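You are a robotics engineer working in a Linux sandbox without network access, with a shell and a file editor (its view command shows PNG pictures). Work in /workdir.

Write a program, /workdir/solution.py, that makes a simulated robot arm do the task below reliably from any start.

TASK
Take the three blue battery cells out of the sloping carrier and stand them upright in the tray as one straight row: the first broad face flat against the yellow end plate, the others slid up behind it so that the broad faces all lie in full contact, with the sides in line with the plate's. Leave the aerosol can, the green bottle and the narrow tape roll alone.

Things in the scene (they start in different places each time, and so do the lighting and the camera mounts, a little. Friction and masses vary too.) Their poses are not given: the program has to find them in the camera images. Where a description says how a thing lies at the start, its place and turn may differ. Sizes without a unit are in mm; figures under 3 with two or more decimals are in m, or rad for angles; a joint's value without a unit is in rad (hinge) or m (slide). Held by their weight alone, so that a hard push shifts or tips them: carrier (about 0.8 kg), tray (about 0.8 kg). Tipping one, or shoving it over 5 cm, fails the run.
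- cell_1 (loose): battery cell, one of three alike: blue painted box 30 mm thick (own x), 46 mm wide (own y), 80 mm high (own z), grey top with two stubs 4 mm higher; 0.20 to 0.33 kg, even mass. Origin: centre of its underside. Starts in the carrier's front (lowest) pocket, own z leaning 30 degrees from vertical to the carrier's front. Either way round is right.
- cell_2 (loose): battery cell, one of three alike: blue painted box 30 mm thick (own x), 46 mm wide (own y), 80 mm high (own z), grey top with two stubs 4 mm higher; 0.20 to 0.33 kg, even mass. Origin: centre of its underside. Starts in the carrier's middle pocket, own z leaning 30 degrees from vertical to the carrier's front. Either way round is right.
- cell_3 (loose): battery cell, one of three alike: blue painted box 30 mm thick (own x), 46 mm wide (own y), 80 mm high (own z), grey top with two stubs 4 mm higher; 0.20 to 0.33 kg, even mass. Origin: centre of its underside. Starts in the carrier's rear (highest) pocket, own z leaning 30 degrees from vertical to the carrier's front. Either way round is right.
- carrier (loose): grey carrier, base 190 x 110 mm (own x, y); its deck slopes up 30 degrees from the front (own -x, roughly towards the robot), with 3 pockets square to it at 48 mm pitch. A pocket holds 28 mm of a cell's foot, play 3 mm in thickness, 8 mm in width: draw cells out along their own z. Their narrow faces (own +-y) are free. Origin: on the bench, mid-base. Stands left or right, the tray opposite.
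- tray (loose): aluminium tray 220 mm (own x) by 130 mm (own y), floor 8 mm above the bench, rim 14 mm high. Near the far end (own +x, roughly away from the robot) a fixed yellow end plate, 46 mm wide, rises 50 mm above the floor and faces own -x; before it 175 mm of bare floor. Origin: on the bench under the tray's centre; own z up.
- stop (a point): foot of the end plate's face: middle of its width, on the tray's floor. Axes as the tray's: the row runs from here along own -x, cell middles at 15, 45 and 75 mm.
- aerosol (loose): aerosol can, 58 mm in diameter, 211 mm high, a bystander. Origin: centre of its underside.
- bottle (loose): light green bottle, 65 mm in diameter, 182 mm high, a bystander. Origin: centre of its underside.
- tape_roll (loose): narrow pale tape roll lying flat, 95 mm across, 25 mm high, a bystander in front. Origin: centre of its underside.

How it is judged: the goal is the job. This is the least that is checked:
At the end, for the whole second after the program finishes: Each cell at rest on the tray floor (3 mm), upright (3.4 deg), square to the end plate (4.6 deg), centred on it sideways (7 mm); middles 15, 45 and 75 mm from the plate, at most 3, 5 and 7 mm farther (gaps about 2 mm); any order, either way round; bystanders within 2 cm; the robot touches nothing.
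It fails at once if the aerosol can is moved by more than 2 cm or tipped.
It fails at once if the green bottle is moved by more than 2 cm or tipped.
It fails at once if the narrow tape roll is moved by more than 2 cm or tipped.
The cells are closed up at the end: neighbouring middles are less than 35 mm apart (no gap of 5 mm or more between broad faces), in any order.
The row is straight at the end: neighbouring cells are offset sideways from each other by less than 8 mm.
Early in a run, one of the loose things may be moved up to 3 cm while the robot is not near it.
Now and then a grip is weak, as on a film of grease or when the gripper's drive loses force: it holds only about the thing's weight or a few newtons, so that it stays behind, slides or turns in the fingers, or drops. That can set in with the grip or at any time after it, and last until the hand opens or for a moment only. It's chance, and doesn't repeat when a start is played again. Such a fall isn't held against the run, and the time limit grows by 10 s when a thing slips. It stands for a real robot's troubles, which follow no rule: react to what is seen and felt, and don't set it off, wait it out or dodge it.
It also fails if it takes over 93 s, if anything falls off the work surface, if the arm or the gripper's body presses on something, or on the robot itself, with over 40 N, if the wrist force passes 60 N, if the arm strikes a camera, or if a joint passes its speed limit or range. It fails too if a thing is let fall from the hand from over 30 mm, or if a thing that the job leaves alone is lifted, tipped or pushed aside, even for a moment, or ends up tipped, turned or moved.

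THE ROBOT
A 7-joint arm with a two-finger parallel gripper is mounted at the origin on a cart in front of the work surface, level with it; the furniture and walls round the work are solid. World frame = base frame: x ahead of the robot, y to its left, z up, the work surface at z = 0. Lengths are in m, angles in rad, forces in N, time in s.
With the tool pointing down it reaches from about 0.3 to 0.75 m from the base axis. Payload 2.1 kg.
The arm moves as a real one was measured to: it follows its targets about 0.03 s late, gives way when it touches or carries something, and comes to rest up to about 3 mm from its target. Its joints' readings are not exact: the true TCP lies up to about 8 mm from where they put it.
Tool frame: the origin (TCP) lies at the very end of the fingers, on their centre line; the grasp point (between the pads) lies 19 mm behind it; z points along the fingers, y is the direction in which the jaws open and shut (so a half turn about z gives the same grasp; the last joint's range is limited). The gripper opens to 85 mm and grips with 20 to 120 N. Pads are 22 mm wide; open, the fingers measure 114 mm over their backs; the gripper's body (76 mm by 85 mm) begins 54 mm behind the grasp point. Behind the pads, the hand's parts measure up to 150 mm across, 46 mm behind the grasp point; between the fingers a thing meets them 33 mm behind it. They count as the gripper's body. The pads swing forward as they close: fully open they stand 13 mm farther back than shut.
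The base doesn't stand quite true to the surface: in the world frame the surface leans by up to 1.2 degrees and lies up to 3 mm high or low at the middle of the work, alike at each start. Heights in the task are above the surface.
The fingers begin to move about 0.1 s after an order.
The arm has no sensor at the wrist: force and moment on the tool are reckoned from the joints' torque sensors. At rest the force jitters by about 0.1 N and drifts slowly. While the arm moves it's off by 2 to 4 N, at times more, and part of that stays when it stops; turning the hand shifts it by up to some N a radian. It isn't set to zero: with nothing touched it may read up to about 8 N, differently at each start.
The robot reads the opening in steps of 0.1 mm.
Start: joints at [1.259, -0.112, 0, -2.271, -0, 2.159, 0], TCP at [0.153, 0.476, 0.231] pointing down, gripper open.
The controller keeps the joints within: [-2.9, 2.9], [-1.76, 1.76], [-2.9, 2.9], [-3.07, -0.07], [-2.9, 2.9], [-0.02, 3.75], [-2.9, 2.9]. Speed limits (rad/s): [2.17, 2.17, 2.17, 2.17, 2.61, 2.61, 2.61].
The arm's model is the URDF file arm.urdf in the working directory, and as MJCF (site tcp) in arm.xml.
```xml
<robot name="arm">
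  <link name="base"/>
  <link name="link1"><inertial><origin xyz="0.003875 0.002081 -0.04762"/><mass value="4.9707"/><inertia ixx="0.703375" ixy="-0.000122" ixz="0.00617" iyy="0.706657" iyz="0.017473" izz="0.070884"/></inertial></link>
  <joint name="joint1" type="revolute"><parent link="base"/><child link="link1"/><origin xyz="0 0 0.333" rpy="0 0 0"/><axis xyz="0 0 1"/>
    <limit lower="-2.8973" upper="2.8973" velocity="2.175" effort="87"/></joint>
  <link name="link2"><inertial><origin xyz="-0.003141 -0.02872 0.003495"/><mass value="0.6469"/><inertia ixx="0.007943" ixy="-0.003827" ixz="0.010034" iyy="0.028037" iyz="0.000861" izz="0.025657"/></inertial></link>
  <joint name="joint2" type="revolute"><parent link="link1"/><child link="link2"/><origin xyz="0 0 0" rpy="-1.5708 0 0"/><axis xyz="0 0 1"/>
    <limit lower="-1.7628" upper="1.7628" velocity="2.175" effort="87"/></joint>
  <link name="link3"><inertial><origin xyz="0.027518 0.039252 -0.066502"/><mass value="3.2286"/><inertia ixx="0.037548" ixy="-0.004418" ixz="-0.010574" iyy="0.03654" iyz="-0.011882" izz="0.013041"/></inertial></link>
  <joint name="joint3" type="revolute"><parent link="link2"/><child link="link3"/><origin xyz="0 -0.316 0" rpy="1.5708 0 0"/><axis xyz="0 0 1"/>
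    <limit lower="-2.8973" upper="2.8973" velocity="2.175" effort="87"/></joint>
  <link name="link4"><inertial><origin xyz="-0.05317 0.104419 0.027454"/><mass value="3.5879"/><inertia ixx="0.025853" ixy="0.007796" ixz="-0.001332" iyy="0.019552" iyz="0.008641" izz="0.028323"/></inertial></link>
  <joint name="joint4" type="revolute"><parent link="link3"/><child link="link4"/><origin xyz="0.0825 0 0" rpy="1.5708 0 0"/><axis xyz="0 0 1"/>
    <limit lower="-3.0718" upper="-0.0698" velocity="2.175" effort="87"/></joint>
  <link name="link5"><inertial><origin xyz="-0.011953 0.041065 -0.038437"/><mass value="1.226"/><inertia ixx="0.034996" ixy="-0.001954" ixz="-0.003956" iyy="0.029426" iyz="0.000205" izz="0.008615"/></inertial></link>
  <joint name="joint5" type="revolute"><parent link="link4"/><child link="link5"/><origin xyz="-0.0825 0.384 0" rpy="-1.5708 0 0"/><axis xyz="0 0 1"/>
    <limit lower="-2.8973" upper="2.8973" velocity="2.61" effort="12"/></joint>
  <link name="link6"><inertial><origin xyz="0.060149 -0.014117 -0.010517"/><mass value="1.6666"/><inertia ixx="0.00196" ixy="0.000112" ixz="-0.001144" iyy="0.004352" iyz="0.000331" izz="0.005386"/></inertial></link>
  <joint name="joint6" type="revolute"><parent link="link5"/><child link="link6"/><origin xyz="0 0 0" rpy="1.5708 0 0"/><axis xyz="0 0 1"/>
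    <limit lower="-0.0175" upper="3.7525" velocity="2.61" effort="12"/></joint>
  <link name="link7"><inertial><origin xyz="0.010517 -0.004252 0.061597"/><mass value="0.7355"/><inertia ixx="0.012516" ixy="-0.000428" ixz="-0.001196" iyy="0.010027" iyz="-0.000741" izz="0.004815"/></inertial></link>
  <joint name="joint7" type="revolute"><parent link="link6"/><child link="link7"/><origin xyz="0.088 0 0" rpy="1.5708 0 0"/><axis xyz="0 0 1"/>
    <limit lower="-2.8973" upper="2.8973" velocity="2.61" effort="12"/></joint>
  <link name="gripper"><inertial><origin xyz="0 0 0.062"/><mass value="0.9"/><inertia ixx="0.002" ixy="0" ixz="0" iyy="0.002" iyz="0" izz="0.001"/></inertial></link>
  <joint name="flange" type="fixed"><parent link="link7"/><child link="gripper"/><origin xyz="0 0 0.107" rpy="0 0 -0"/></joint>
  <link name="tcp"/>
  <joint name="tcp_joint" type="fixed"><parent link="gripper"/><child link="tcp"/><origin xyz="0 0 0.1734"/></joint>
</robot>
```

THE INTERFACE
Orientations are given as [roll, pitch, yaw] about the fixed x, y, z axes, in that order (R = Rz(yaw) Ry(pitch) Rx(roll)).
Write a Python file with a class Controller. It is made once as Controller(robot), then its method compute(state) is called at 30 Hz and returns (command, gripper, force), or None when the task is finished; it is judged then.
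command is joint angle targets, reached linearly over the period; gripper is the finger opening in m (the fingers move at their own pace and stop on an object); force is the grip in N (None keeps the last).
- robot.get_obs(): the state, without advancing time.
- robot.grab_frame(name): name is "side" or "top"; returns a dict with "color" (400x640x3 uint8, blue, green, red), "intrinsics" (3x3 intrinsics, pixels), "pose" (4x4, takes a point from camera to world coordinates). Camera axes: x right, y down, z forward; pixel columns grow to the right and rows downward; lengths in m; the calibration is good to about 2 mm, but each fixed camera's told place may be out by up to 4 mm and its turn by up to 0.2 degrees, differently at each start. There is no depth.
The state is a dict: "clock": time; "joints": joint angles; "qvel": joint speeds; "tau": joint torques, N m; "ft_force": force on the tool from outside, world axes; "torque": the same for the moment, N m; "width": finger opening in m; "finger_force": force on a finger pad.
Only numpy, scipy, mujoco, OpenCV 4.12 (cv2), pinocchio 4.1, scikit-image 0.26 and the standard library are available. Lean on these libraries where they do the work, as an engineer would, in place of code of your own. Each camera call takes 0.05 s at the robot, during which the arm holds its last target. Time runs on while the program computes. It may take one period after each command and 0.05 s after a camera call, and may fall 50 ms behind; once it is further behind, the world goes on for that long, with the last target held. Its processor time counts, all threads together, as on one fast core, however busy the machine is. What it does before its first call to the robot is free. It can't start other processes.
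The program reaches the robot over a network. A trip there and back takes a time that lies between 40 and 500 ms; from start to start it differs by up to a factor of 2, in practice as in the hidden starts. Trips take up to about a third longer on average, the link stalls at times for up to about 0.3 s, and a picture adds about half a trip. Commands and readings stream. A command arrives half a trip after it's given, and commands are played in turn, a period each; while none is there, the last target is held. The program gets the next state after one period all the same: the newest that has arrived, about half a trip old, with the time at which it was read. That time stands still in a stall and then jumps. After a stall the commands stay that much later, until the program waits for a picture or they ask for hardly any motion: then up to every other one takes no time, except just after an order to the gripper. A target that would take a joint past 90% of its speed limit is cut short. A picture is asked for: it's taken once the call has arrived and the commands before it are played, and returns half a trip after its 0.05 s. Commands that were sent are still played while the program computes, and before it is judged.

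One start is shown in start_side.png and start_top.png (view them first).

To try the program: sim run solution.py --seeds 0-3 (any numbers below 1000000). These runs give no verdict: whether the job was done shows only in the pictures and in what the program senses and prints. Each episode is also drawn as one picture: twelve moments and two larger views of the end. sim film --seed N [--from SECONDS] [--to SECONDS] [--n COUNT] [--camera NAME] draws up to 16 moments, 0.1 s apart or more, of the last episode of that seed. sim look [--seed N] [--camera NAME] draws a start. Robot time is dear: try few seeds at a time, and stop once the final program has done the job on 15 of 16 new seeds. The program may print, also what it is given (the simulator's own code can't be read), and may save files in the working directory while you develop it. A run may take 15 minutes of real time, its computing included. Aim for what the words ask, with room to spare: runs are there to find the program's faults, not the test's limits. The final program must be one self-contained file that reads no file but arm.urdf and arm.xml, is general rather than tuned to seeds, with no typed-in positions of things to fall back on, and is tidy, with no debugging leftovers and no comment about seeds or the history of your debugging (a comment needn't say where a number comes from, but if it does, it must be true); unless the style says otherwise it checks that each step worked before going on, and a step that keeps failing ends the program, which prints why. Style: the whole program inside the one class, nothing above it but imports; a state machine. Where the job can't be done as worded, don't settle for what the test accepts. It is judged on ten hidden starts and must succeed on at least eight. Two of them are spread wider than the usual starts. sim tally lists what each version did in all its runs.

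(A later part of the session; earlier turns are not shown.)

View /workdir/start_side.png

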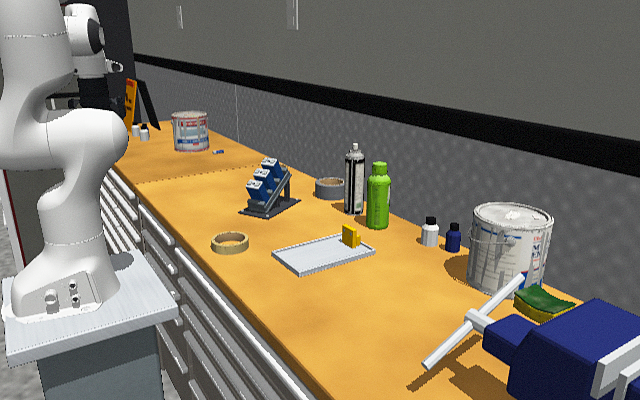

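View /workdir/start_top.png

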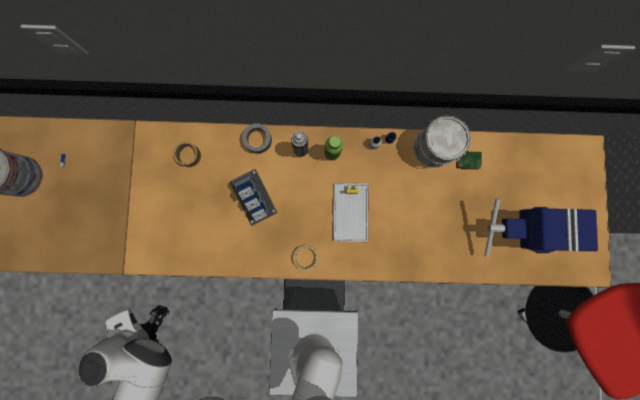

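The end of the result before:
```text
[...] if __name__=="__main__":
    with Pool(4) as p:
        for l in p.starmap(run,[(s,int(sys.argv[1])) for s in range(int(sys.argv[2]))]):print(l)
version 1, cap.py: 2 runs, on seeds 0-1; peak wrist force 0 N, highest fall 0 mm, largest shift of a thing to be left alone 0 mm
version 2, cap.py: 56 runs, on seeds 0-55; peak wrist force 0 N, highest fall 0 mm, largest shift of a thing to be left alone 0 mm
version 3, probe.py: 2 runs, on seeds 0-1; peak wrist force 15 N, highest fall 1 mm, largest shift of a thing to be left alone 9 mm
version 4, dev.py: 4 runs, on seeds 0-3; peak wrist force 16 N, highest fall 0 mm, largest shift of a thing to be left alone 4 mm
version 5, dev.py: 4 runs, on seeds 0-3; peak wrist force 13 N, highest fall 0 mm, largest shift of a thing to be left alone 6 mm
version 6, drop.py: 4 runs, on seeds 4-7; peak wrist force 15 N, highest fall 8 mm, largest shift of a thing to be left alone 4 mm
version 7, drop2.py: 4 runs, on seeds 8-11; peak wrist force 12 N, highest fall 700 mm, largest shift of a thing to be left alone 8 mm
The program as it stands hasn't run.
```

```bash
cd /workdir; sed -n 305,342p solution.py; echo .......; sed -n 620,900p solution.py
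```

```bash
cd /workdir; sed -n 900,1210p solution.py
```

```bash
cd /workdir; cat log.txt | cut -c1-260 | head -120; cat rep.py off.py; ls data | grep run
```

```text
            if self._time_left() < 3.5:
                break
            if not (yield from self._move([tool], self.NEAR_SPEED, self._force_guard(12.0))):
                return "back_off"
            yield from self._set_fingers(0.0)
            self._say(f"cell {index + 1} pinched at {1e3 * self.obs['width']:.1f} mm")
            yield from self._wait(0.2)
            yield from self._set_fingers(self.WIDTH + 0.03)
            self.row[index] = self._shifted(self.row[index], -self.tray[:3, 1] * self._row_error(self.row[index], index)[1])
        self.aimed = askew
        yield from self._move([self._shifted(self._tool(), (0, 0, 0.06))], 2 * self.NEAR_SPEED)
        return "close_up"

    def _state_close_up(self):
        """Presses low on the last cell with the fingertips, so that all faces lie in full contact."""
        if self._time_left() < 7.0:
            return self._stop("no time left to close the row up")
        self.pushes += 1
        self.zone, self.opening, ahead = "tray", 0.012, self.tray[:3, 0]
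        gap = max(self._row_error(self.row[2], 2)[0], 0.0)
        for tilt in (0.45, 0.3):
            lead = 0.011 * np.cos(tilt) + self.THICKNESS / 2 + gap
            start = self._slot(2) @ self._pose((-lead - 0.018, 0, 0.018), (0, -tilt, 0)) @ self._pose(rpy=(np.pi, 0, 0))
            above = self._shifted(start, (0, 0, 0.04))
            q = self._reach(above)
            if q is not None and self._reach(start, q) is not None:
                break
        else:
            return self._retry("cannot reach behind the row", "survey")
        if not (yield from self._travel(q)):
            return "back_off"
        if not (yield from self._move([start], self.NEAR_SPEED, self._force_guard(10.0))):
            return "back_off"
        yield from self._wait(self.delay)
        end = self._shifted(start, ahead * (0.018 + gap + 0.012))
        if not (yield from self._move([end], self.SLIDE_SPEED, self._contact_guard(start, ahead, 0.008, 2.2))):
            yield from self._move([self._shifted(self._tool(), ahead * (gap + 0.0005))], self.SLIDE_SPEED)
        yield from self._wait(self.delay)
.......

    def _sort_cells(self):
        """Splits the cells outside the carrier into those that form the row and the loose ones."""
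        cells, self.row = self.row + self.loose, []
        for index in range(3):
            for cell in cells:
                behind, aside, turn, tilt = self._row_error(cell, index)
                if -0.006 < behind < 0.012 and abs(aside) < 0.011 and abs(turn) < 0.2 and tilt < 0.1:
                    self.row.append(cell)
                    cells = [other for other in cells if other is not cell]
                    break
            else:
                break
        self.loose = cells

    # ------------------------------------------------------------------ planning

    def _obstacles(self, without=None):
        """The known boxes as (centres, axes, half sizes), leaving out the cell at the pose `without`."""
        boxes = self._scene() + self.pedestal_model
        points = np.array([p for p, paint in boxes if paint is not self.BLUE])
        if without is not None:
            points = points[np.linalg.norm(points[:, 8] - without[:3, 3], axis=1) > 1e-6]
        edges = points[:, [4, 2, 1]] - points[:, :1]
        sizes = np.linalg.norm(edges, axis=2)
        return points[:, :8].mean(axis=1), edges / sizes[..., None], sizes / 2

    def _distance(self, points, obstacles, radii=0.0):
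        """The least distance from balls to the boxes, the bench and the clutter, up to 3 cm."""
        distance = (points - self.bench[:3, 3]) @ self.bench[:3, 2]
        index = np.round((points[:, :2] - self.grid[0, 0, 0, :2]) / 0.01).T
        over = points[:, 2] - ndimage.map_coordinates(self.clutter, index, order=0, cval=-1.0)
        least = min(0.03, (np.minimum(distance, over) - radii).min())
        reach = np.max(radii) + 0.03
        low, high = points.min(axis=0) - reach, points.max(axis=0) + reach
        for centre, axes, half in zip(*obstacles):
            extent = half @ np.abs(axes)
            if (centre + extent > low).all() and (centre - extent < high).all():
                outside = np.abs(axes @ (points - centre).T) - half[:, None]
                gaps = np.linalg.norm(np.maximum(outside, 0), axis=0) + np.minimum(outside.max(axis=0), 0)
                least = min(least, (gaps - radii).min())
        return least

    def _hand_clearance(self, tool, opening, obstacles):
        key = round(opening / 0.004)
        if key not in self.hand_skins:
            self.hand_skins[key] = self._skin(self._hand_model(key * 0.004))
        return self._distance(self._apply(tool, self.hand_skins[key]), obstacles)

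    def _clearance(self, q, opening, obstacles, grasp=None):
        """The room around wrist, hand and, with a grasp, the held cell."""
        tool = self._tool(q)
        centres, radii = self._arm_balls(q)
        room = min(self._hand_clearance(tool, opening, obstacles), self._distance(centres[12:], obstacles, radii[12:]))
        if grasp is not None:
            room = min(room, self._distance(self._apply(tool @ np.linalg.inv(grasp), self.cell_skin), obstacles))
        return room

    def _stroke(self, tool, offset, opening, obstacles, margin=0.003):
        """Joint angles at `tool` + `offset` if the arm fits there and has a smooth line to `tool`, else None."""
        away = self._reach(self._shifted(tool, offset))
        if away is None:
            return None
        path = self._line(away, tool)
        if np.abs(np.diff(path, axis=0)).max() > 0.15 or self._reach(tool, path[-1]) is None:
            return None
        return away if min(self._clearance(q, opening, obstacles) for q in (away, path[-1])) > margin else None

    def _grasps(self, cell):
        """Grasps (grasp, span) that come from above, those along the cell and deep ones first."""
        options = []
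        for across, degrees, shallow, flip in itertools.product((0, 1), range(-165, 181, 15), (0, 1, 2), (0, 1)):
            angle = np.radians(degrees)
            centre = self.HEIGHT / 2 + (0.015 if abs(degrees) <= 90 else -0.015)
            grasp = (self._pose((0, 0, centre), (0, angle, across * np.pi / 2))
                     @ self._pose((0, 0, 0.006 * (1 + shallow) - self.PAD_DEPTH), (np.pi, 0, flip * np.pi)))
            tool = cell @ grasp
            if tool[2, 2] < -0.45 and abs(tool[2, 1]) < 0.7:
                slant = np.degrees(np.arccos(min(-tool[2, 2], 1.0)))
                cost = abs(degrees) + 2 * max(slant - 45, 0) + 12 * shallow + 60 * across - 14 * np.cos(self._wrist_turn(tool))
                options.append((cost, grasp, self.THICKNESS if across else self.WIDTH))
        return [option[1:] for option in sorted(options, key=lambda option: option[0])]

    def _plan_pick(self):
        """Chooses a cell (loose ones first) and a grasp that takes it as far towards the row as can be."""
        slot = self._slot(min(len(self.row), 2))
        targets = [(cell, None) for cell in sorted(self.loose, key=lambda cell: np.linalg.norm((cell - slot)[:3, 3]))]
        targets += [(self._pocket(index), index) for index in sorted(self.pockets)]
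        everything = self._obstacles()
        for cell, pocket in targets:
            others, best, tried = self._obstacles(without=cell), None, 0
            seated = cell[2, 2] > 0.7 and any(np.linalg.norm((cell - self._pocket(i))[:3, 3]) < 0.025 for i in range(3))
            for grasp, span in self._grasps(cell):
                tool = cell @ grasp
                lift = self.DRAW * (cell[:3, 2] if seated else np.array([0, 0, 0.7]))
                back = lift if seated else -self.DRAW * tool[:3, 2]
                for opening in (span + 0.036, span + 0.024, span + 0.014):
                    if self._hand_clearance(tool, opening, everything) > 0.003:
                        break
                else:
                    continue
                q = self._stroke(tool, back, opening, everything)
                if q is None or self._reach(self._shifted(tool, lift), q) is None:
                    continue
                place = self._plan_place(grasp, span, others, 3 if best is None else best.place.rank)
                if place is not None:
                    best = SimpleNamespace(cell=cell, pocket=pocket, grasp=grasp, span=span, tool=tool, q=q, lift=lift,
                                           hover=self._shifted(tool, back), opening=opening, place=place)
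                tried += 1
                if best is not None and (best.place.in_row or tried >= (6 if best.place.rank == 1 else 16)):
                    break
            if best is not None:
                return best
        return None

    def _destinations(self, grasp, span):
        """Cell poses by rank: 0 before the row, 1 upright on a free spot, 2 lying ready for a new grasp."""
        def handiest(cells):
            tools = [cell @ grasp for cell in cells]
            costs = [-3 * tool[:3, 2] @ self.tray[:3, 0] - np.cos(self._wrist_turn(tool)) for tool in tools]
            return [cells[index] for index in np.argsort(costs)]

        count, quarter = len(self.row), np.pi / 2
        if span == self.WIDTH and count < 3:
            gap = max(self._row_error(self.row[-1], count - 1)[0], 0.0) if count else 0.0
            for cell in handiest([self._slot(count) @ self._pose((-self.STANDOFF - gap, 0, 0), (0, 0, turn)) for turn in (0, np.pi)]):
                yield 0, cell
        spots = [self.tray @ self._pose(spot) for spot in
                 [(-0.06, 0, self.FLOOR)] + [(x, y, 0) for x in (-0.04, 0.04) for y in (-0.14, 0.14)]]
        for spot, turns in itertools.product(spots, ((0, np.pi), (quarter, -quarter))):
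            for cell in handiest([spot @ self._pose(rpy=(0, 0, turn)) for turn in turns]):
                yield 1, cell
        lying = [self._pose((0, 0, self.THICKNESS / 2), (0, face, turn)) @ self._pose((0, 0, -self.HEIGHT / 2))
                 for face, turn in itertools.product((quarter, -quarter), repeat=2)]
        for spot in spots:
            for cell in handiest([spot @ pose for pose in lying]):
                yield 2, cell

    def _plan_place(self, grasp, span, obstacles=None, below_rank=3):
        """The best place where a cell so held can be put down and let go, or None."""
        obstacles, opening = obstacles or self._obstacles(), span + 0.022
        for rank, cell in self._destinations(grasp, span):
            if rank >= below_rank:
                break
            tool = cell @ grasp
            if tool[2, 2] > -0.2 or self._hand_clearance(tool, opening, obstacles) < 0.003:
                continue
            if self._distance(self._apply(self._shifted(cell, (0, 0, 0.01)), self.cell_skin), obstacles) < 0.006:
                continue
            q = self._stroke(tool, -0.05 * tool[:3, 2], opening, obstacles)
            if q is not None and rank == 0:
                home = self._reach(self._shifted(tool, self.tray[:3, 0] * (self.STANDOFF + 0.004)), q)
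                if home is None or self._clearance(home, opening, obstacles) < 0.002:
                    continue
            if q is not None:
                return SimpleNamespace(cell=cell, q=q, rank=rank, in_row=rank == 0)
        return None

    def _plan_show(self):
        """Joint angles that hold the cell over the tray with the hand leaning out of the top view."""
        in_tray = np.linalg.inv(self.tray) @ self.place.cell @ self.grasp
        lean, foot = np.arcsin(in_tray[0, 2]), np.linalg.inv(self.tray) @ self.place.cell
        obstacles = self._obstacles()
        for wanted, (x, z) in itertools.product((0.48, 0.35, 0.2), ((-0.015, 0.05), (0.0, 0.1), (0.05, 0.11))):
            tilt = self._pose(foot[:3, 3] + (x, 0, z), (0, -max(wanted - lean, 0), 0)) @ self._pose(-foot[:3, 3])
            q = self._reach(self.tray @ tilt @ in_tray)
            if q is not None and self._clearance(q, self.pick.span, obstacles, self.grasp) > 0.012:
                return q
        return None

    # ------------------------------------------------------------------ pictures

    def _look(self, names=("top", "side")):
        """Takes pictures and turns each into three maps: solid (not bench-coloured), blue and dark."""
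        frames = [self.robot.grab_frame(name) for name in names]
        self.obs = self.robot.get_obs()
        views = []
        for name, frame in zip(names, frames):
            view = SimpleNamespace(name=name, image=self._deglare(frame["color"]), lens=np.array(frame["intrinsics"]),
                                   pose=self._shifted(np.array(frame["pose"]), self.camera_shift[name]))
            self._make_maps(view)
            view.free = self._unhidden(view)
            views.append(view)
        return views

    @staticmethod
    def _warmth(image):
        """How orange each pixel is, whatever its brightness: 1 on the bench, 0 on grey."""
        blue, _, red = cv2.split(image.astype(np.float32))
        warmth = (red - blue) / (red + 10)
        sample = warmth[::4, ::4]
        return warmth / np.median(sample[sample > 0.35])

    def _deglare(self, image):
        """Takes off the bench-coloured veil that glare lays over dark things."""
        grey, blue, bench = np.float32([(1, 1, 1), (1, 0.25, 0.05), (0.17, 0.53, 1)])
        light = cv2.LUT(image, np.linspace(0, 1, 256, dtype=np.float32) ** 2.2)
        share = cv2.transform(light, np.linalg.inv([grey, blue, bench]).T[2:]).clip(-0.02, 0.1)
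        dark = cv2.erode(((self._warmth(image) < 0.6) & (image[..., 2] < 130)).astype(np.float32), np.ones((3, 3)))
        veil = cv2.blur(share * dark, (17, 17)) / (cv2.blur(dark, (17, 17)) + 0.003)
        light = np.maximum(light - veil.clip(0)[..., None] * bench, 0.002)
        return 255 * cv2.pow(light, 1 / 2.2)

    def _make_maps(self, view):
        blue, _, red = cv2.split(view.image)
        view.warmth = self._warmth(view.image)
        lit = 0.85 * np.median(red[::4, ::4][view.warmth[::4, ::4] > 0.8])
        # Orange cancels blue in a pixel on an edge, so there its share of blue is found between its neighbours.
        blueness = blue - self.white[view.name] * red
        least, most = np.minimum(cv2.erode(blueness, None), 0), cv2.dilate(blueness, None)
        blueness = np.where(most > 30, most * (blueness - least) / (most - least + 1e-3), blueness)
        view.maps = (np.clip((0.85 - view.warmth) / 0.6, 0, 1),
                     np.clip(blueness, 0, 75) / 55,
                     np.clip((lit - red) / (lit - 20), 0, 1))

    def _unhidden(self, view):
        """A mask of the pixels that the robot does not hide."""
        q = np.array(self.obs["joints"], float)
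        hidden = np.zeros(view.image.shape[:2], np.uint8)
        for centre, radius in zip(*self._arm_balls(q)):
            size = view.lens[0, 0] * (radius + 0.025) / ((centre - view.pose[:3, 3]) @ view.pose[:3, 2])
            cv2.circle(hidden, self._project(view, centre).round().astype(int).tolist(), int(size), 1, -1)
        hand = [points for points, _ in self._placed(self._hand_model(self.obs["width"]), self._tool(q))]
        if self.grasp is not None:
            hand.pop(int(np.argmax([np.linalg.norm(finger[8] - view.pose[:3, 3]) for finger in hand[:2]])))
        for points in hand:
            cv2.fillConvexPoly(hidden, cv2.convexHull(self._project(view, points[:8]).round().astype(np.int32)), 1)
        return cv2.dilate(hidden, None, iterations=2 if self.grasp is None else 0) == 0

    @staticmethod
    def _project(view, points):
        pixels = (points - view.pose[:3, 3]) @ (view.pose[:3, :3] @ view.lens.T)
        return pixels[..., :2] / pixels[..., 2:]

    def _back_project(self, view, pixels, height):
        """Where the rays through pixels are at a height over the bench."""
        rays = np.c_[pixels, np.ones(len(pixels))] @ np.linalg.inv(view.lens).T @ view.pose[:3, :3].T
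        eye, up = view.pose[:3, 3], self.bench[:3, 2]
        return eye + rays * ((height - (eye - self.bench[:3, 3]) @ up) / (rays @ up))[:, None]

    def _window(self, view, boxes, margin):
        pixels = self._project(view, np.vstack([points[:8] for points, _ in boxes]))
        size = np.array(view.image.shape[1::-1])
        low = np.clip(pixels.min(axis=0) - margin, 0, size - 2).astype(int)
        high = np.clip(pixels.max(axis=0) + margin + 1, low + 2, size).astype(int)
        return np.s_[low[1]:high[1], low[0]:high[0]]

    def _draw(self, view, boxes, channel, window=None):
        """What one of the view's maps would show of the boxes, drawn fourfold and blurred like a picture."""
        rows, columns = window or np.s_[0:view.image.shape[0], 0:view.image.shape[1]]
        size = (columns.stop - columns.start, rows.stop - rows.start)
        points, eye = np.array([box[0] for box in boxes]), view.pose[:3, 3]
        pixels = self._project(view, points[:, :8]) - (columns.start, rows.start)
        outlines = np.round((pixels * 4 + 1.5) * 16).astype(np.int32)[:, self.FACES]
        middles = points[:, self.FACES].mean(axis=2)
        facing = ((middles - middles.mean(axis=1, keepdims=True)) * (eye - middles)).sum(axis=2) > 0
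        facing &= ((pixels.max(axis=1) > 0) & (pixels.min(axis=1) < size)).all(axis=1)[:, None]
        order = np.argsort(-np.linalg.norm(points[:, 8] - eye, axis=1).round(6), kind="stable")
        canvas = np.zeros((4 * size[1], 4 * size[0]), np.uint8)
        for place, face in zip(*np.nonzero(facing[order])):
            box = order[place]
            cv2.fillConvexPoly(canvas, np.ascontiguousarray(outlines[box, face]), boxes[box][1][face][channel], 8, 4)
        drawn = cv2.resize(canvas, size, interpolation=cv2.INTER_AREA).astype(np.float32) / 255
        return cv2.GaussianBlur(drawn, (5, 5), 0.7)

    def _layers(self, views, around, margin, channels):
        """The patches in which to compare; `channels` gives the maps to use for each camera."""
        layers = []
        for view in views:
            window = self._window(view, around, margin)
            free = view.free[window]
            layers += [(view, channel, window, free) for channel in channels[view.name] if free.sum() > 20]
        return layers

    def _mismatch(self, layers, boxes):
        """Drawn minus seen, per pixel. The contrast of the blue and dark maps is left open, within bounds."""
        parts = [np.zeros(1)]
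        for view, channel, window, free in layers:
            drawn, seen = self._draw(view, boxes, channel, window)[free], view.maps[channel][window][free]
            if channel != self.SOLID:
                drawn, seen = drawn - drawn.mean(), seen - seen.mean()
```

```text
                drawn, seen = drawn - drawn.mean(), seen - seen.mean()
                drawn *= np.clip(drawn @ seen / (drawn @ drawn + 1e-6), 0.6, 1.4)
            parts.append(drawn - seen)
        return np.concatenate(parts)

    @staticmethod
    def _fit(mismatch, steps, stiffness=0.0, evaluations=12):
        """Robust least squares from zero; `steps` are changes of about a third of a pixel."""
        steps = np.array(steps, float)

        def residuals(units):
            return np.r_[mismatch(units * steps), stiffness * units]

        def jacobian(units):
            return np.transpose([residuals(units + d) - residuals(units - d) for d in np.eye(len(steps))]) / 2

        result = optimize.least_squares(residuals, np.zeros(len(steps)), jacobian, loss="soft_l1", f_scale=0.3,
                                        x_scale=4.0, ftol=2e-3, xtol=1e-2, max_nfev=evaluations)
        return result.x * steps, result.cost

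    def _support(self, views, cell, others, exact=True):
        """How much of what a cell at this pose would show is seen: near 1 if it is there, or hidden.

        If `exact`, blue around it that is left unexplained counts against the pose.
        """
        boxes, seen, expected = self._cells([cell]), 0.0, 0.0
        for view, _, window, free in self._layers(views, boxes, 3, dict(top=[self.BLUENESS], side=[self.BLUENESS])):
            without, drawn = (self._draw(view, scene, self.BLUENESS, window)[free] for scene in (others, others + boxes))
            own, blue = np.maximum(drawn - without, 0), view.maps[self.BLUENESS][window][free]
            evidence = np.clip(2.5 * blue - 0.5, 0, 1)
            if view.name == "top":
                # From above, upright faces are slivers too thin to show colour, but they show dark.
                darker = view.maps[self.DARKNESS][window] - self._draw(view, others, self.DARKNESS, window)
                evidence = np.maximum(evidence, darker[free])
            seen += own @ np.minimum(evidence, own) - exact * ((blue > 0.5) & (drawn < 0.1)).sum()
            expected += own @ own
        return (seen + 3) / (expected + 3)

    # ------------------------------------------------------------------ finding things

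    def _find_fixtures(self, top):
        """Rough poses of the pale tray and the dark carrier: rectangles of their sizes, with bench around."""
        places = self.grid[:, :, 0]
        pixels = self._project(top, places).astype(np.float32)
        solid, dark = (cv2.remap(top.maps[channel], pixels, None, cv2.INTER_LINEAR) for channel in (self.SOLID, self.DARKNESS))
        offsets = np.mgrid[-15:16, -15:16].T.swapaxes(0, 1) * 0.01
        for name, size, look in (("tray", (0.22, 0.13), 1 - 0.6 * dark), ("carrier", (0.195, 0.115), 0.5 + 0.6 * dark)):
            found = []
            for yaw in np.arange(-1.1, 1.15, 0.1):
                outside = (np.abs(offsets @ self._pose(rpy=(0, 0, yaw))[:2, :2]) - np.divide(size, 2)).max(axis=2)
                inside, around = outside < 0, (outside > 0.004) & (outside < 0.026)
                score = (cv2.filter2D(solid * look, -1, inside / inside.sum(), borderType=cv2.BORDER_CONSTANT)
                         - cv2.filter2D(solid, -1, around / around.sum(), borderType=cv2.BORDER_CONSTANT))
                score *= np.linalg.norm(places, axis=2) < 0.8
                found.append((score.max(), *places.reshape(-1, 3)[score.argmax(), :2], yaw))
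            score, x, y, yaw = max(found)
            if score < 0.45:
                return False
            setattr(self, name, self._on_bench(x, y, yaw))
            solid = solid * (np.linalg.norm(places[..., :2] - (x, y), axis=2) > 0.07)
        return True

    def _track(self, layers, pose, boxes_at):
        """Refits a pose on the bench."""
        def moved(change):
            return pose @ self._pose((*change[:2], 0), (0, 0, change[2]))
        change, _ = self._fit(lambda change: self._mismatch(layers, boxes_at(moved(change))), (0.001, 0.001, 0.01), 0.05, 20)
        return moved(change)

    def _track_tray(self, views):
        rest = self._carrier_boxes(self.carrier) + self._cells(self.loose)
        for _ in range(2):
            layers = self._layers(views, self._tray_boxes(self.tray), 6, dict(top=[self.SOLID], side=[]))
            tray = self._track(layers, self.tray, lambda pose: self._tray_boxes(pose) + rest)
            shift = np.linalg.norm((tray - self.tray)[:3, 3])
            self.row = [tray @ np.linalg.inv(self.tray) @ cell for cell in self.row]
            self.tray = tray
            if shift < 0.008:
                break
            self._say(f"the tray lies {1e3 * shift:.0f} mm from where it was expected")

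    def _track_fixtures(self, views):
        self._track_tray(views)
        rest = self._tray_boxes(self.tray) + self._cells(self.loose)
        for _ in range(2):
            layers = self._layers(views, self._carrier_boxes(self.carrier), 6, dict(top=[self.SOLID, self.BLUENESS], side=[]))
            before, self.carrier = self.carrier, self._track(layers, self.carrier, lambda pose: self._carrier_boxes(pose) + rest)
            if np.linalg.norm((before - self.carrier)[:3, 3]) < 0.006:
                break

    def _register_cameras(self, views):
        """Takes the white balance from the tray and shifts the cameras so that both see the same scene."""
        side, scene = views[1], self._scene()
        for view in views:
            floor = self._draw(view, self._placed(self.tray_model, self.tray), self.SOLID) > 0.99
            floor &= (view.image.min(axis=2) > 90) & (view.maps[self.SOLID] > 0.5)
            if floor.any():
                self.white[view.name] = float(np.median(view.image[floor, 0] / view.image[floor, 2]))
            self._make_maps(view)
        layers = self._layers([side], self._carrier_boxes(self.carrier), 5, dict(side=[self.SOLID, self.BLUENESS]))
        layers += self._layers([side], self._tray_boxes(self.tray), 5, dict(side=[self.SOLID]))
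        sight = (self.tray + self.carrier)[:3, 3] / 2 - side.pose[:3, 3]
        axes = np.array([np.cross(sight, (0, 0, 1)) / np.linalg.norm(sight[:2]), (0, 0, 1)])
        change, _ = self._fit(lambda d: self._mismatch(layers, self._placed(scene, self._pose(d @ axes))), (0.001, 0.001))
        # Neither camera is the better one, so the level part of their disagreement is split evenly.
        shift, half = change @ axes, change[0] * axes[0] / 2
        self.tray, self.carrier = self._shifted(self.tray, half), self._shifted(self.carrier, half)
        self.camera_shift = {"top": half, "side": half - shift}
        for view in views:
            view.pose = self._shifted(view.pose, self.camera_shift[view.name])
            cells = self._draw(view, self._scene(), self.SOLID) > 0.1
            foreign = (view.maps[self.BLUENESS] > 0.4) & ~ndimage.binary_dilation(cells, iterations=4)
            self.foreign_blue[view.name] = ndimage.binary_dilation(ndimage.binary_opening(foreign), iterations=3)

    def _map_clutter(self, views):
        """A height map of everything else on the bench: columns that no camera sees the bench through."""
        def on_grid(view, mask):
            pixels = self._project(view, self.grid).round()
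            return ndimage.map_coordinates(mask, [pixels[..., 1], pixels[..., 0]], order=0, cval=1) > 0

        top, side = views
        own = ndimage.binary_dilation(self._draw(top, self._scene(), self.SOLID) > 0.05, np.ones((5, 5)))
        for view, ignored in ((top, own), (side, False)):
            green = view.image[..., 1] > 1.15 * view.image[..., 2]
            covered = ((view.warmth < 0.78) | green) & np.logical_not(ignored)
            self.covered[view.name] = np.where(view.free, covered, self.covered.get(view.name, 0)).astype(np.uint8)
        from_above, from_side = cv2.dilate(self.covered["top"], None), cv2.dilate(self.covered["side"], None, iterations=2)
        levels = np.cumprod(on_grid(top, from_above) & on_grid(side, from_side), axis=2).sum(axis=2)
        # Of the things that look thin from above, none is higher than the tape roll.
        thick = on_grid(top, cv2.morphologyEx(from_above, cv2.MORPH_OPEN, np.ones((9, 9))))[..., 0]
        limit = np.where(thick, self.TALLEST_BYSTANDER, self.TAPE_HEIGHT + 0.012)
        heights = np.where(levels > 0, np.minimum(0.01 + 0.02 * levels, limit), -1.0)
        self.clutter = ndimage.grey_dilation(heights, size=3)

    def _update_scene(self, views, search):
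        """Refits everything and, if asked, searches for missing cells. Returns whether all three are accounted for."""
        self.grasp = None
        self._track_fixtures(views)
        for index in list(self.pockets):
            self.pockets.remove(index)
            if self._support(views, self._pocket(index), self._scene(), exact=False) > 0.5:
                self.pockets.append(index)
        believed = self.row, self.loose
        self.loose, self.row = self.row + self.loose, []
        for _ in range(len(self.loose)):
            cell = self.loose.pop(0)
            others, layers = self._scene(), self._cell_layers(views, cell, 6)
            # The turn shows too faintly to be measured finely, so only a gross one is taken up.
            turned = self._fit_cell(layers, cell, others, 3)[0]
            cell = turned if turned[:3, 1] @ cell[:3, 1] < np.cos(0.25) else self._fit_cell(layers, cell, others, 2)[0]
            self.loose.append(cell)
        for _ in range(len(self.loose)):
            cell = self.loose.pop(0)
            if self._support(views, cell, self._scene(), exact=False) > 0.7:
                self.loose.append(cell)
        while len(self.pockets) + len(self.loose) < 3:
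            if not search:
                self.row, self.loose = believed
                return False
            if not self._search(views):
                break
        self._sort_cells()
        self._check_aim()
        for index, cell in enumerate(self.row):
            behind, aside = self._row_error(cell, index)[:2]
            self._say(f"  row {index + 1}: {1e3 * behind:+.1f} mm back, {1e3 * aside:+.1f} mm aside")
        for cell in self.loose:
            self._say(f"  loose cell at {cell[:3, 3].round(3)}, axis {cell[:3, 2].round(2)}")
        complete = len(self.pockets) + len(self.row) + len(self.loose) == 3
        if complete:
            self._map_clutter(views)
        return complete

    def _check_aim(self):
        """Corrects the arm's bias at the tray by how far aside the cells it has just centred stand."""
        offsets = [self._row_error(self.row[index], index)[1] for index in self.aimed if index < len(self.row)]
        if offsets:
            self.aims.append(self.biases["tray"] - self.tray[:3, 1] * np.mean(offsets))
            self.biases["tray"] = np.mean(self.aims[-3:], axis=0)
        self.aimed = []

    def _cell_layers(self, views, cell, margin):
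        return self._layers(views, self._cells([cell]), margin, self.CELL_MAPS)

    def _fit_cell(self, layers, cell, others, freedoms, evaluations=12):
        """Refits the first few of a cell's x, y, yaw, z, roll and pitch. Returns its pose and the cost."""
        middle = self._apply(cell, np.array([0, 0, self.HEIGHT / 2]))
        pivot = self._shifted(self.bench, middle - self.bench[:3, 3])
        local = np.linalg.inv(pivot) @ cell

        def moved(change):
            x, y, yaw, z, roll, pitch = np.r_[change, np.zeros(6)][:6]
            return pivot @ self._pose((x, y, z), (roll, pitch, yaw)) @ local
        steps = (0.001, 0.001, 0.04, 0.001, 0.04, 0.04)[:freedoms]
        change, cost = self._fit(lambda change: self._mismatch(layers, others + self._cells([moved(change)])),
                                 steps, 0.04, evaluations)
        return moved(change), cost

    def _rested(self, middle, rotation):
        """The pose of a cell so turned that lies on the tray's floor or the bench under `middle`."""
        in_tray = self._apply(np.linalg.inv(self.tray), middle)
        support = self.FLOOR if (np.abs(in_tray[:2]) < (0.105, 0.06)).all() else 0.0
        rise = np.abs(self.tray[:3, 2] @ rotation) @ (self.THICKNESS, self.WIDTH, self.HEIGHT) / 2
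        return self._centred(self._apply(self.tray, np.r_[in_tray[:2], support + rise]), rotation)

    def _centred(self, middle, rotation):
        return pin.SE3(rotation, middle - rotation[:, 2] * self.HEIGHT / 2).homogeneous

    def _blue_spots(self, views, scene):
        """Points at which there is blue that nothing known explains, the likeliest first."""
        blobs = {}
        for view in views:
            known = ndimage.binary_dilation(self._draw(view, scene, self.BLUENESS) > 0.2, iterations=2)
            extra = (view.maps[self.BLUENESS] > 0.5) & view.free & ~known & ~self.foreign_blue[view.name]
            _, _, stats, centres = cv2.connectedComponentsWithStats(extra.astype(np.uint8))
            blobs[view.name] = [(area, centre[None]) for area, centre in zip(stats[1:, 4], centres[1:]) if area >= 15]
        (top, side), spots = views, []
        heights = np.arange(0.01, 0.2, 0.004)
        for (area, pixel), (other_area, other) in itertools.product(blobs["top"], blobs["side"]):
            ray = self._back_project(top, pixel.repeat(len(heights), axis=0), heights)
            misses = np.linalg.norm(self._project(side, ray) - other, axis=1)
            if misses.min() < 8:
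                spots.append((area + other_area, ray[misses.argmin()]))
        spots += [(area, self._back_project(top, pixel, 0.03)[0]) for area, pixel in blobs["top"]]
        spots += [(area, self._back_project(side, pixel, 0.042)[0]) for area, pixel in blobs["side"]]
        return [spot for _, spot in sorted(spots, key=lambda item: -item[0]) if spot[0] > 0.25 and np.hypot(*spot[:2]) < 0.85]

    def _search(self, views):
        """Looks for one missing cell, in any pose, and adds it to the scene. Returns whether it found one."""
        others = self._scene()
        empty = [index for index in range(3) if index not in self.pockets]
        for index in empty:
            if self._support(views, self._pocket(index), others) > 0.8:
                self.pockets.append(index)
                return True
        attitudes = [(0, 0), (np.pi, 0), (0, np.pi / 2), (np.pi / 2, 0), (0, 0.55), (0, 1.1), (0, 2.1)]
        turns = [self.bench[:3, :3] @ pin.rpy.rpyToMatrix(roll, pitch, yaw)
                 for roll, pitch in attitudes for yaw in np.linspace(0, 2 * np.pi, 14, endpoint=False)]
        for spot in self._blue_spots(views, others)[:3]:
            layers = self._layers(views, [self._box(spot - 0.055, spot + 0.055)], 0, self.CELL_MAPS)
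            guesses = [self._centred(spot, turn) if spot[2] > 0.06 else self._rested(spot, turn) for turn in turns]
            guesses += [self._pocket(index) for index in empty]
            guesses.sort(key=lambda cell: np.square(self._mismatch(layers, others + self._cells([cell]))).sum())
            fits = [self._fit_cell(layers, cell, others, 6, 5) for cell in guesses[:4]]
            cell = min(fits, key=lambda fit: fit[1])[0]
            middle = self._apply(cell, np.array([0, 0, self.HEIGHT / 2]))
            twins = [cell[:3, :3] @ pin.rpy.rpyToMatrix(roll, 0.0, yaw) for roll in (0.0, np.pi) for yaw in (0.0, np.pi / 2)]
            cell, cost = min((self._fit_cell(layers, self._centred(middle, turn), others, 6, 7) for turn in twins),
                             key=lambda fit: fit[1])
            flat = self._lay_flat(cell)
            if flat is not None:
                flat, flat_cost = self._fit_cell(layers, flat, others, 3)
                cell = flat if flat_cost < cost + 2.0 else cell
            if self._support(views, cell, others) > 0.55:
                self.loose.append(cell)
                return True
        return False

    def _lay_flat(self, cell):
        """The nearest pose flat on a face, or None if the cell is far from lying so."""
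        up = self.bench[:3, 2]
        rises = up @ cell[:3, :3]
        axis = np.abs(rises).argmax()
        if abs(rises[axis]) < 0.96:
            return None
        level = pin.Quaternion.FromTwoVectors(cell[:3, axis] * np.sign(rises[axis]), up).toRotationMatrix()
        return self._rested(self._apply(cell, np.array([0, 0, self.HEIGHT / 2])), level @ cell[:3, :3])

    def _inspect_held(self, views, aslant):
        """Corrects the grasp from how the cell is seen between the pads: "steady", "turned" or "unseen".

        The pads centre the cell, so a sideways offset is the arm's disagreement with the cameras.
        Only the look at the cell held aslant, with both cameras, can show that.
        """
        pads = self._tool(measured=True) @ self._pose((0, 0, -self.PAD_DEPTH))
        held = np.linalg.inv(self.grasp @ self._pose((0, 0, -self.PAD_DEPTH)))
        others = self._scene()
        layers = self._layers(views, self._cells([pads @ held]), 14, dict(top=[self.BLUENESS], side=[self.BLUENESS]))

        def seen(change):
            x, z, pitch, y = np.r_[change, 0][:4]
            return pads @ self._pose((x, y, z), (0, pitch, 0)) @ held

        def fit(start):
            steps = (0.001, 0.001, 0.03, 0.001)[:len(start)]
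            change, cost = self._fit(lambda d: self._mismatch(layers, others + self._cells([seen(start + d)])), steps, 0.08)
            return start + change, cost
        change, cost = fit(np.zeros(4 if aslant else 3))
        if self._support(views, seen(change), others) < 0.75:
            starts = [np.array([0, z, pitch, 0][:len(change)]) for z in (0.0, 0.018) for pitch in (-0.6, 0.0, 0.6)]
            change, cost = min(map(fit, starts), key=lambda item: item[1])
            if self._support(views, seen(change), others) < 0.6:
                self._say("the held cell is not clearly seen")
                return "unseen"
        if aslant and not self.aims:
            self.biases["tray"] -= change[3] * pads[:3, 1]
        turned, shift = abs(change[2]) > 0.085, np.hypot(*change[:2])
        if turned or shift > 0.014:
            self._say(f"the cell has moved in the fingers: {1e3 * shift:.0f} mm, {np.degrees(change[2]):.0f} deg")
        elif aslant:
            return "steady"
        if not turned:
            # A small turn is within the noise of the fit: keep the cell's lower part where it is seen.
            foot = seen(change)[:3, 3]
            change[2] = 0.0
            change[:2] += ((foot - seen(change)[:3, 3]) @ pads[:3, :3])[[0, 2]] / 2
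        self.grasp = np.linalg.inv(seen(change[:3])) @ self._tool(measured=True)
        return "turned" if turned else "steady"
```

```text
seed 8: ran (46.72 s, 1.91 s of it while the program computed)
  peaks (forces smoothed over 0.04 s; joint_speed as a share of its limit): {'wrist_N': 10.95, 'joint_speed': 0.6}
  printed:
       [locate 0.0]   [approach 0.0](cpu 0.52)  2.5 s  the tray lies 16 mm from where it was expected
       [grasp 2.1]   [lift 3.9]   [show 4.6]      inspect True dG [0. 0. 0.] bias [-0.3 -4.3  0. ]
       [set_down 7.0]      inspect False dG [-4.2 -0.   0.4] bias [-0.3 -4.3  0. ]
       [slide 10.8] 13.2 s  cell 1 slid up, no contact felt at +7.0 mm
       [release 13.4]   [approach 14.4] 17.2 s    row 1: -0.0 mm back, -2.7 mm aside
       [grasp 16.9](cpu 0.32)   [lift 18.8]TEST DROP lift [0.49 0.22 0.11]
       [show 19.5] 20.6 s  the cell slipped out of the fingers
       [survey 20.6] 21.9 s    row 1: -0.0 mm back, -2.7 mm aside
     21.9 s    loose cell at [0.253 0.078 0.073], axis [ 0.61  0.63 -0.48]
       [approach 21.6](cpu 0.69)   [grasp 23.6] 25.1 s  fingers at 0.8 mm, 0 N
     26.5 s  no firm grip on the cell
       [survey 26.5] 28.4 s    row 1: -0.0 mm back, -2.7 mm aside
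     28.4 s    loose cell at [0.253 0.078 0.073], axis [ 0.61  0.63 -0.48]
       [approach 28.1](cpu 0.36)   [grasp 29.8] 31.3 s  fingers at 0.5 mm, 0 N
     32.8 s  no firm grip on the cell
       [survey 32.8] 34.5 s    row 1: -0.0 mm back, -2.7 mm aside
     34.5 s    loose cell at [0.253 0.078 0.073], axis [ 0.61  0.63 -0.48]
       [approach 34.3](cpu 0.35)   [grasp 36.0] 37.4 s  fingers at 0.8 mm, 0 N
     38.9 s  no firm grip on the cell
       [survey 38.9] 40.9 s    row 1: -0.0 mm back, -2.7 mm aside
     40.9 s    loose cell at [0.253 0.078 0.073], axis [ 0.61  0.63 -0.48]
       [approach 40.6](cpu 0.33)   [grasp 42.3] 43.8 s  fingers at 0.8 mm, 0 N
     45.2 s  STOPPED: no firm grip on the cell, 4 times
       [stopped 45.2]
    FILE /workdir/data/r1799216802888_2564.pkl
seed 9: ran (69.71 s, 2.76 s of it while the program computed)
  peaks (forces smoothed over 0.04 s; joint_speed as a share of its limit): {'wrist_N': 9.6, 'joint_speed': 0.6}
  printed:
       [locate 0.0]   [approach 0.0](cpu 0.65)  3.6 s  the tray lies 20 mm from where it was expected
       [grasp 3.3]   [lift 5.0]   [show 5.8]TEST DROP show [ 0.43 -0.2   0.13]
      7.2 s  the cell slipped out of the fingers
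       [survey 7.2]  8.6 s    loose cell at [ 0.373 -0.183  0.021], axis [-0.69 -0.73  0.02]
       [approach 8.3](cpu 1.22)   [grasp 11.5]   [lift 12.8]   [show 13.4]      inspect True dG [0. 0. 0.] bias [ 0.7 -3.3  0. ]
       [set_down 19.3]      inspect False dG [-6.6  0.  -1.1] bias [ 0.7 -3.3  0. ]
       [slide 21.6] 23.1 s  cell 1 slid up, contact felt at -4.1 mm
       [release 23.3]   [approach 24.2] 28.5 s    row 1: +2.0 mm back, +4.9 mm aside
       [grasp 28.2](cpu 0.31)   [lift 30.0]   [show 30.8]      inspect True dG [0. 0. 0.] bias [ 0.7 -3.2  0. ]
       [set_down 33.5]      inspect False dG [ 8.2 -0.  -2.7] bias [ 0.7 -3.2  0. ]
       [slide 37.1] 38.9 s  cell 2 slid up, contact felt at -2.2 mm
       [release 39.1]   [approach 40.0] 42.4 s    row 1: +3.0 mm back, +4.2 mm aside
     42.4 s    row 2: +1.1 mm back, +1.9 mm aside
       [grasp 42.1](cpu 0.42)   [lift 43.9]   [show 44.7]      inspect True dG [0. 0. 0.] bias [ 1.1 -5.1  0. ]
       [set_down 47.0]      inspect False dG [ 5.3  0.  -3. ] bias [ 1.1 -5.1  0. ]
       [slide 50.4] 52.2 s  cell 3 slid up, contact felt at -1.4 mm
       [release 52.4]   [survey 53.4] 55.1 s    row 1: +2.7 mm back, +4.1 mm aside
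     55.1 s    row 2: -0.6 mm back, +2.4 mm aside
     55.1 s    row 3: +1.8 mm back, +1.4 mm aside
       [true_up 54.9](cpu 0.44) 58.0 s  cell 1 pinched at 45.1 mm
     59.6 s  cell 2 pinched at 45.1 mm
       [close_up 60.9]   [survey 66.0] 68.0 s    row 1: +2.4 mm back, +2.0 mm aside
     68.0 s    row 2: +1.0 mm back, +0.5 mm aside
     68.0 s    row 3: +1.2 mm back, +0.8 mm aside
     68.0 s  DONE: the row is straight and closed
       [done 67.7](cpu 0.37)
    FILE /workdir/data/r1799216839559_2569.pkl
seed 10: ran (90.25 s, 3.59 s of it while the program computed)
  peaks (forces smoothed over 0.04 s; joint_speed as a share of its limit): {'wrist_N': 11.66, 'joint_speed': 0.61}
  printed:
       [locate 0.0]   [approach 0.0](cpu 0.54)   [grasp 2.6]   [lift 4.2]   [show 5.0]  8.6 s  the tray lies 20 mm from where it was expected
          inspect True dG [0. 0. 0.] bias [ 1.6 -9.6  0.1]
       [set_down 8.3]      inspect False dG [-0.9 -0.   2.2] bias [ 1.6 -9.6  0.1]
       [slide 11.5] 13.5 s  cell 1 slid up, contact felt at +2.0 mm
       [release 13.7]   [approach 14.7] 17.4 s    row 1: +1.2 mm back, +0.7 mm aside
       [grasp 17.2]   [lift 18.9]   [show 19.6]TEST DROP show [ 0.55 -0.08  0.22]
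     22.4 s  the cell slipped out of the fingers
       [survey 22.4] 24.0 s    row 1: +1.4 mm back, +1.3 mm aside
     24.0 s    loose cell at [ 0.556 -0.05   0.018], axis [-0.64  0.76  0.  ]
       [approach 23.7](cpu 1.32)   [grasp 26.2]   [lift 27.6] 29.1 s  the cell is stuck
       [survey 29.1] 30.9 s    row 1: +1.4 mm back, +1.3 mm aside
     30.9 s    loose cell at [ 0.556 -0.05   0.018], axis [-0.64  0.76  0.  ]
       [approach 30.7](cpu 0.43)   [grasp 32.5]   [lift 34.0] 35.4 s  the cell is stuck
       [survey 35.4] 37.3 s    row 1: +1.4 mm back, +1.4 mm aside
     37.3 s    loose cell at [ 0.556 -0.049  0.018], axis [-0.64  0.76  0.  ]
       [approach 37.0](cpu 0.60)   [grasp 38.9]   [lift 40.2]   [set_down 40.8]      inspect False dG [-2.4  0.   9. ] bias [  1.7 -10.2   0.1]
       [release 44.7]   [survey 45.7] 47.9 s    row 1: +1.4 mm back, +1.4 mm aside
     47.9 s    loose cell at [ 0.554 -0.404  0.021], axis [-0.17  0.99 -0.01]
       [approach 47.6](cpu 0.40)   [grasp 50.1]   [lift 51.4]   [show 52.0]      inspect True dG [0. 0. 0.] bias [  1.7 -10.2   0.1]
       [set_down 55.0]      inspect False dG [-2.3  0.  -5.2] bias [  1.7 -10.2   0.1]
       [slide 57.5] 59.5 s  cell 2 slid up, contact felt at +1.0 mm
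       [release 59.7]   [approach 60.7] 63.6 s    row 1: +0.9 mm back, +1.9 mm aside
     63.6 s    row 2: +0.4 mm back, -0.2 mm aside
       [grasp 63.4]   [lift 65.1]   [show 65.9]      inspect True dG [0. 0. 0.] bias [  1.7 -10.2   0.1]
       [set_down 68.7]      inspect False dG [-5.4  0.   3. ] bias [  1.7 -10.2   0.1]
       [slide 72.3] 74.4 s  cell 3 slid up, contact felt at +3.4 mm
       [release 74.6]   [survey 75.5] 77.3 s    row 1: +0.8 mm back, +1.8 mm aside
     77.3 s    row 2: +0.5 mm back, +0.1 mm aside
     77.3 s    row 3: +0.8 mm back, -0.4 mm aside
       [true_up 77.1](cpu 0.41) 80.2 s  cell 1 pinched at 45.1 mm
       [close_up 81.5]   [survey 86.4] 88.3 s    row 1: +1.0 mm back, -0.5 mm aside
     88.3 s    row 2: +1.6 mm back, +0.9 mm aside
     88.3 s    row 3: -0.3 mm back, -0.4 mm aside
     88.3 s  DONE: the row is straight and closed
       [done 88.1](cpu 0.44)
    FILE /workdir/data/r1799216862677_2568.pkl
seed 11: ran (18.86 s, 5.3 s of it while the program computed)
  peaks (forces smoothed over 0.04 s; joint_speed as a share of its limit): {'wrist_N': 8.66, 'joint_speed': 0.58}
  printed:
       [locate 0.0]   [approach 0.0](cpu 0.66)   [grasp 2.5]   [lift 4.2]   [show 5.0]TEST DROP show [0.4  0.13 0.27]
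      7.1 s  the cell slipped out of the fingers
       [survey 7.1]  8.2 s  the tray lies 27 mm from where it was expected
      8.2 s  a cell is not in sight
    (cpu 1.98) 10.9 s  a cell is not in sight
    (cpu 1.99) 13.5 s  a cell is not in sight
    (cpu 1.35) 16.1 s  STOPPED: a cell is not in sight, 4 times
       [stopped 15.8](cpu 2.12)
    FILE /workdir/data/r1799216771603_2567.pkl
seed 8 drawn, picture: /workdir/pics/film_76_8.png
seed 9 drawn, picture: /workdir/pics/film_76_9.png
seed 10 drawn, picture: /workdir/pics/film_76_10.png
seed 11 drawn, picture: /workdir/pics/film_76_11.png
4 run
from off import *
class Play:
    def __init__(s,fr): s.fr=list(fr)
    def grab_frame(s,n):
        n_,f,s.o=s.fr.pop(0);f=dict(f)
        if f["color"].ndim<3: f["color"]=cv2.imdecode(f["color"],1)
        return f
    def get_obs(s): return s.o
def snaps(seed):
    d=pickle.load(open(f"data/run{seed}.pkl","rb"))
    import zlib
    for n,k,b in d["snaps"]:
        fr=d["fr"][n-k:n];c=Controller(Play(fr))
        try:b=zlib.decompress(b)
        except Exception:pass
        c.__dict__.update(pickle.loads(b))
        yield c,[f[0] for f in fr]
def overlay(c,v,boxes,around,m=14,size=380):
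    win=c._window(v,around,m);h,w=v.image[win].shape[:2];S=size/max(h,w)
    im=v.image[win].copy();im[~v.free[win]]=im[~v.free[win]]*.6+(60,0,60)
    im=cv2.resize(im.clip(0,255).astype(np.uint8),None,fx=S,fy=S,interpolation=cv2.INTER_CUBIC)
    for p,paint in boxes:
        u=((c._project(v,p[:8])-(win[1].start,win[0].start)+.5)*S-.5).round().astype(np.int32)
        for f in c.FACES:
            if (p[f].mean(0)-p[:8].mean(0))@(v.pose[:3,3]-p[f].mean(0))>0: cv2.polylines(im,[u[f]],True,(0,0,255),1)
    o=np.zeros((size,size,3),np.uint8);o[:im.shape[0],:im.shape[1]]=im[:size,:size];return o
def grid(ims,n):
    ims=ims+[ims[0]*0]*(-len(ims)%n)
    cv2.imwrite("z.png",np.vstack([np.hstack(ims[i:i+n]) for i in range(0,len(ims),n)]))
import pickle,time,sys,numpy as np,cv2
from solution import Controller
np.set_printoptions(precision=4,suppress=True,linewidth=200)
class Fake:
    def __init__(s,d): s.d=d
    def get_obs(s): return s.d["st"]
    def grab_frame(s,n): return s.d[n]
def start(seed):
    d=pickle.load(open(f"data/s{seed}.pkl","rb"));c=Controller(Fake(d));c.obs=d["st"];c.q=d["st"]["joints"]
    for _ in c._state_locate():pass
    return c
if __name__=="__main__":
  ims=[]
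  for s in range(16):
    t=time.process_time();c=start(s);t1=time.process_time()
    v=c._look();ok=c._update_scene(v,True);t2=time.process_time()
    o=[]
    for k in range(3):
        p=c._plan_pick();c.pick=p;c.place=p.place;c.grasp=p.grasp;c.pockets.remove(p.pocket)
        o.append((round(np.degrees(np.arcsin(p.grasp[0,2]))),p.place.rank,round(p.opening*1e3),c._plan_show() is not None));c.row.append(c._slot(k))
    t3=time.process_time()
    print(s,ok,c.tray[:2,3],c.carrier[:2,3],c.camera_shift["side"],c.white,o,"%.2f %.2f %.2f"%(t1-t,t2-t1,t3-t2))
    ims.append(cv2.resize(np.clip(c.clutter[::-1,::-1]*1100+20,0,255).astype(np.uint8),None,fx=4,fy=4,interpolation=0))
  cv2.imwrite("z.png",np.vstack([np.hstack(ims[i*4:i*4+4]) for i in range(4)]))
run0.pkl
run1.pkl
run10.pkl
run11.pkl
run2.pkl
run3.pkl
run4.pkl
run5.pkl
run6.pkl
run7.pkl
run8.pkl
run9.pkl
```

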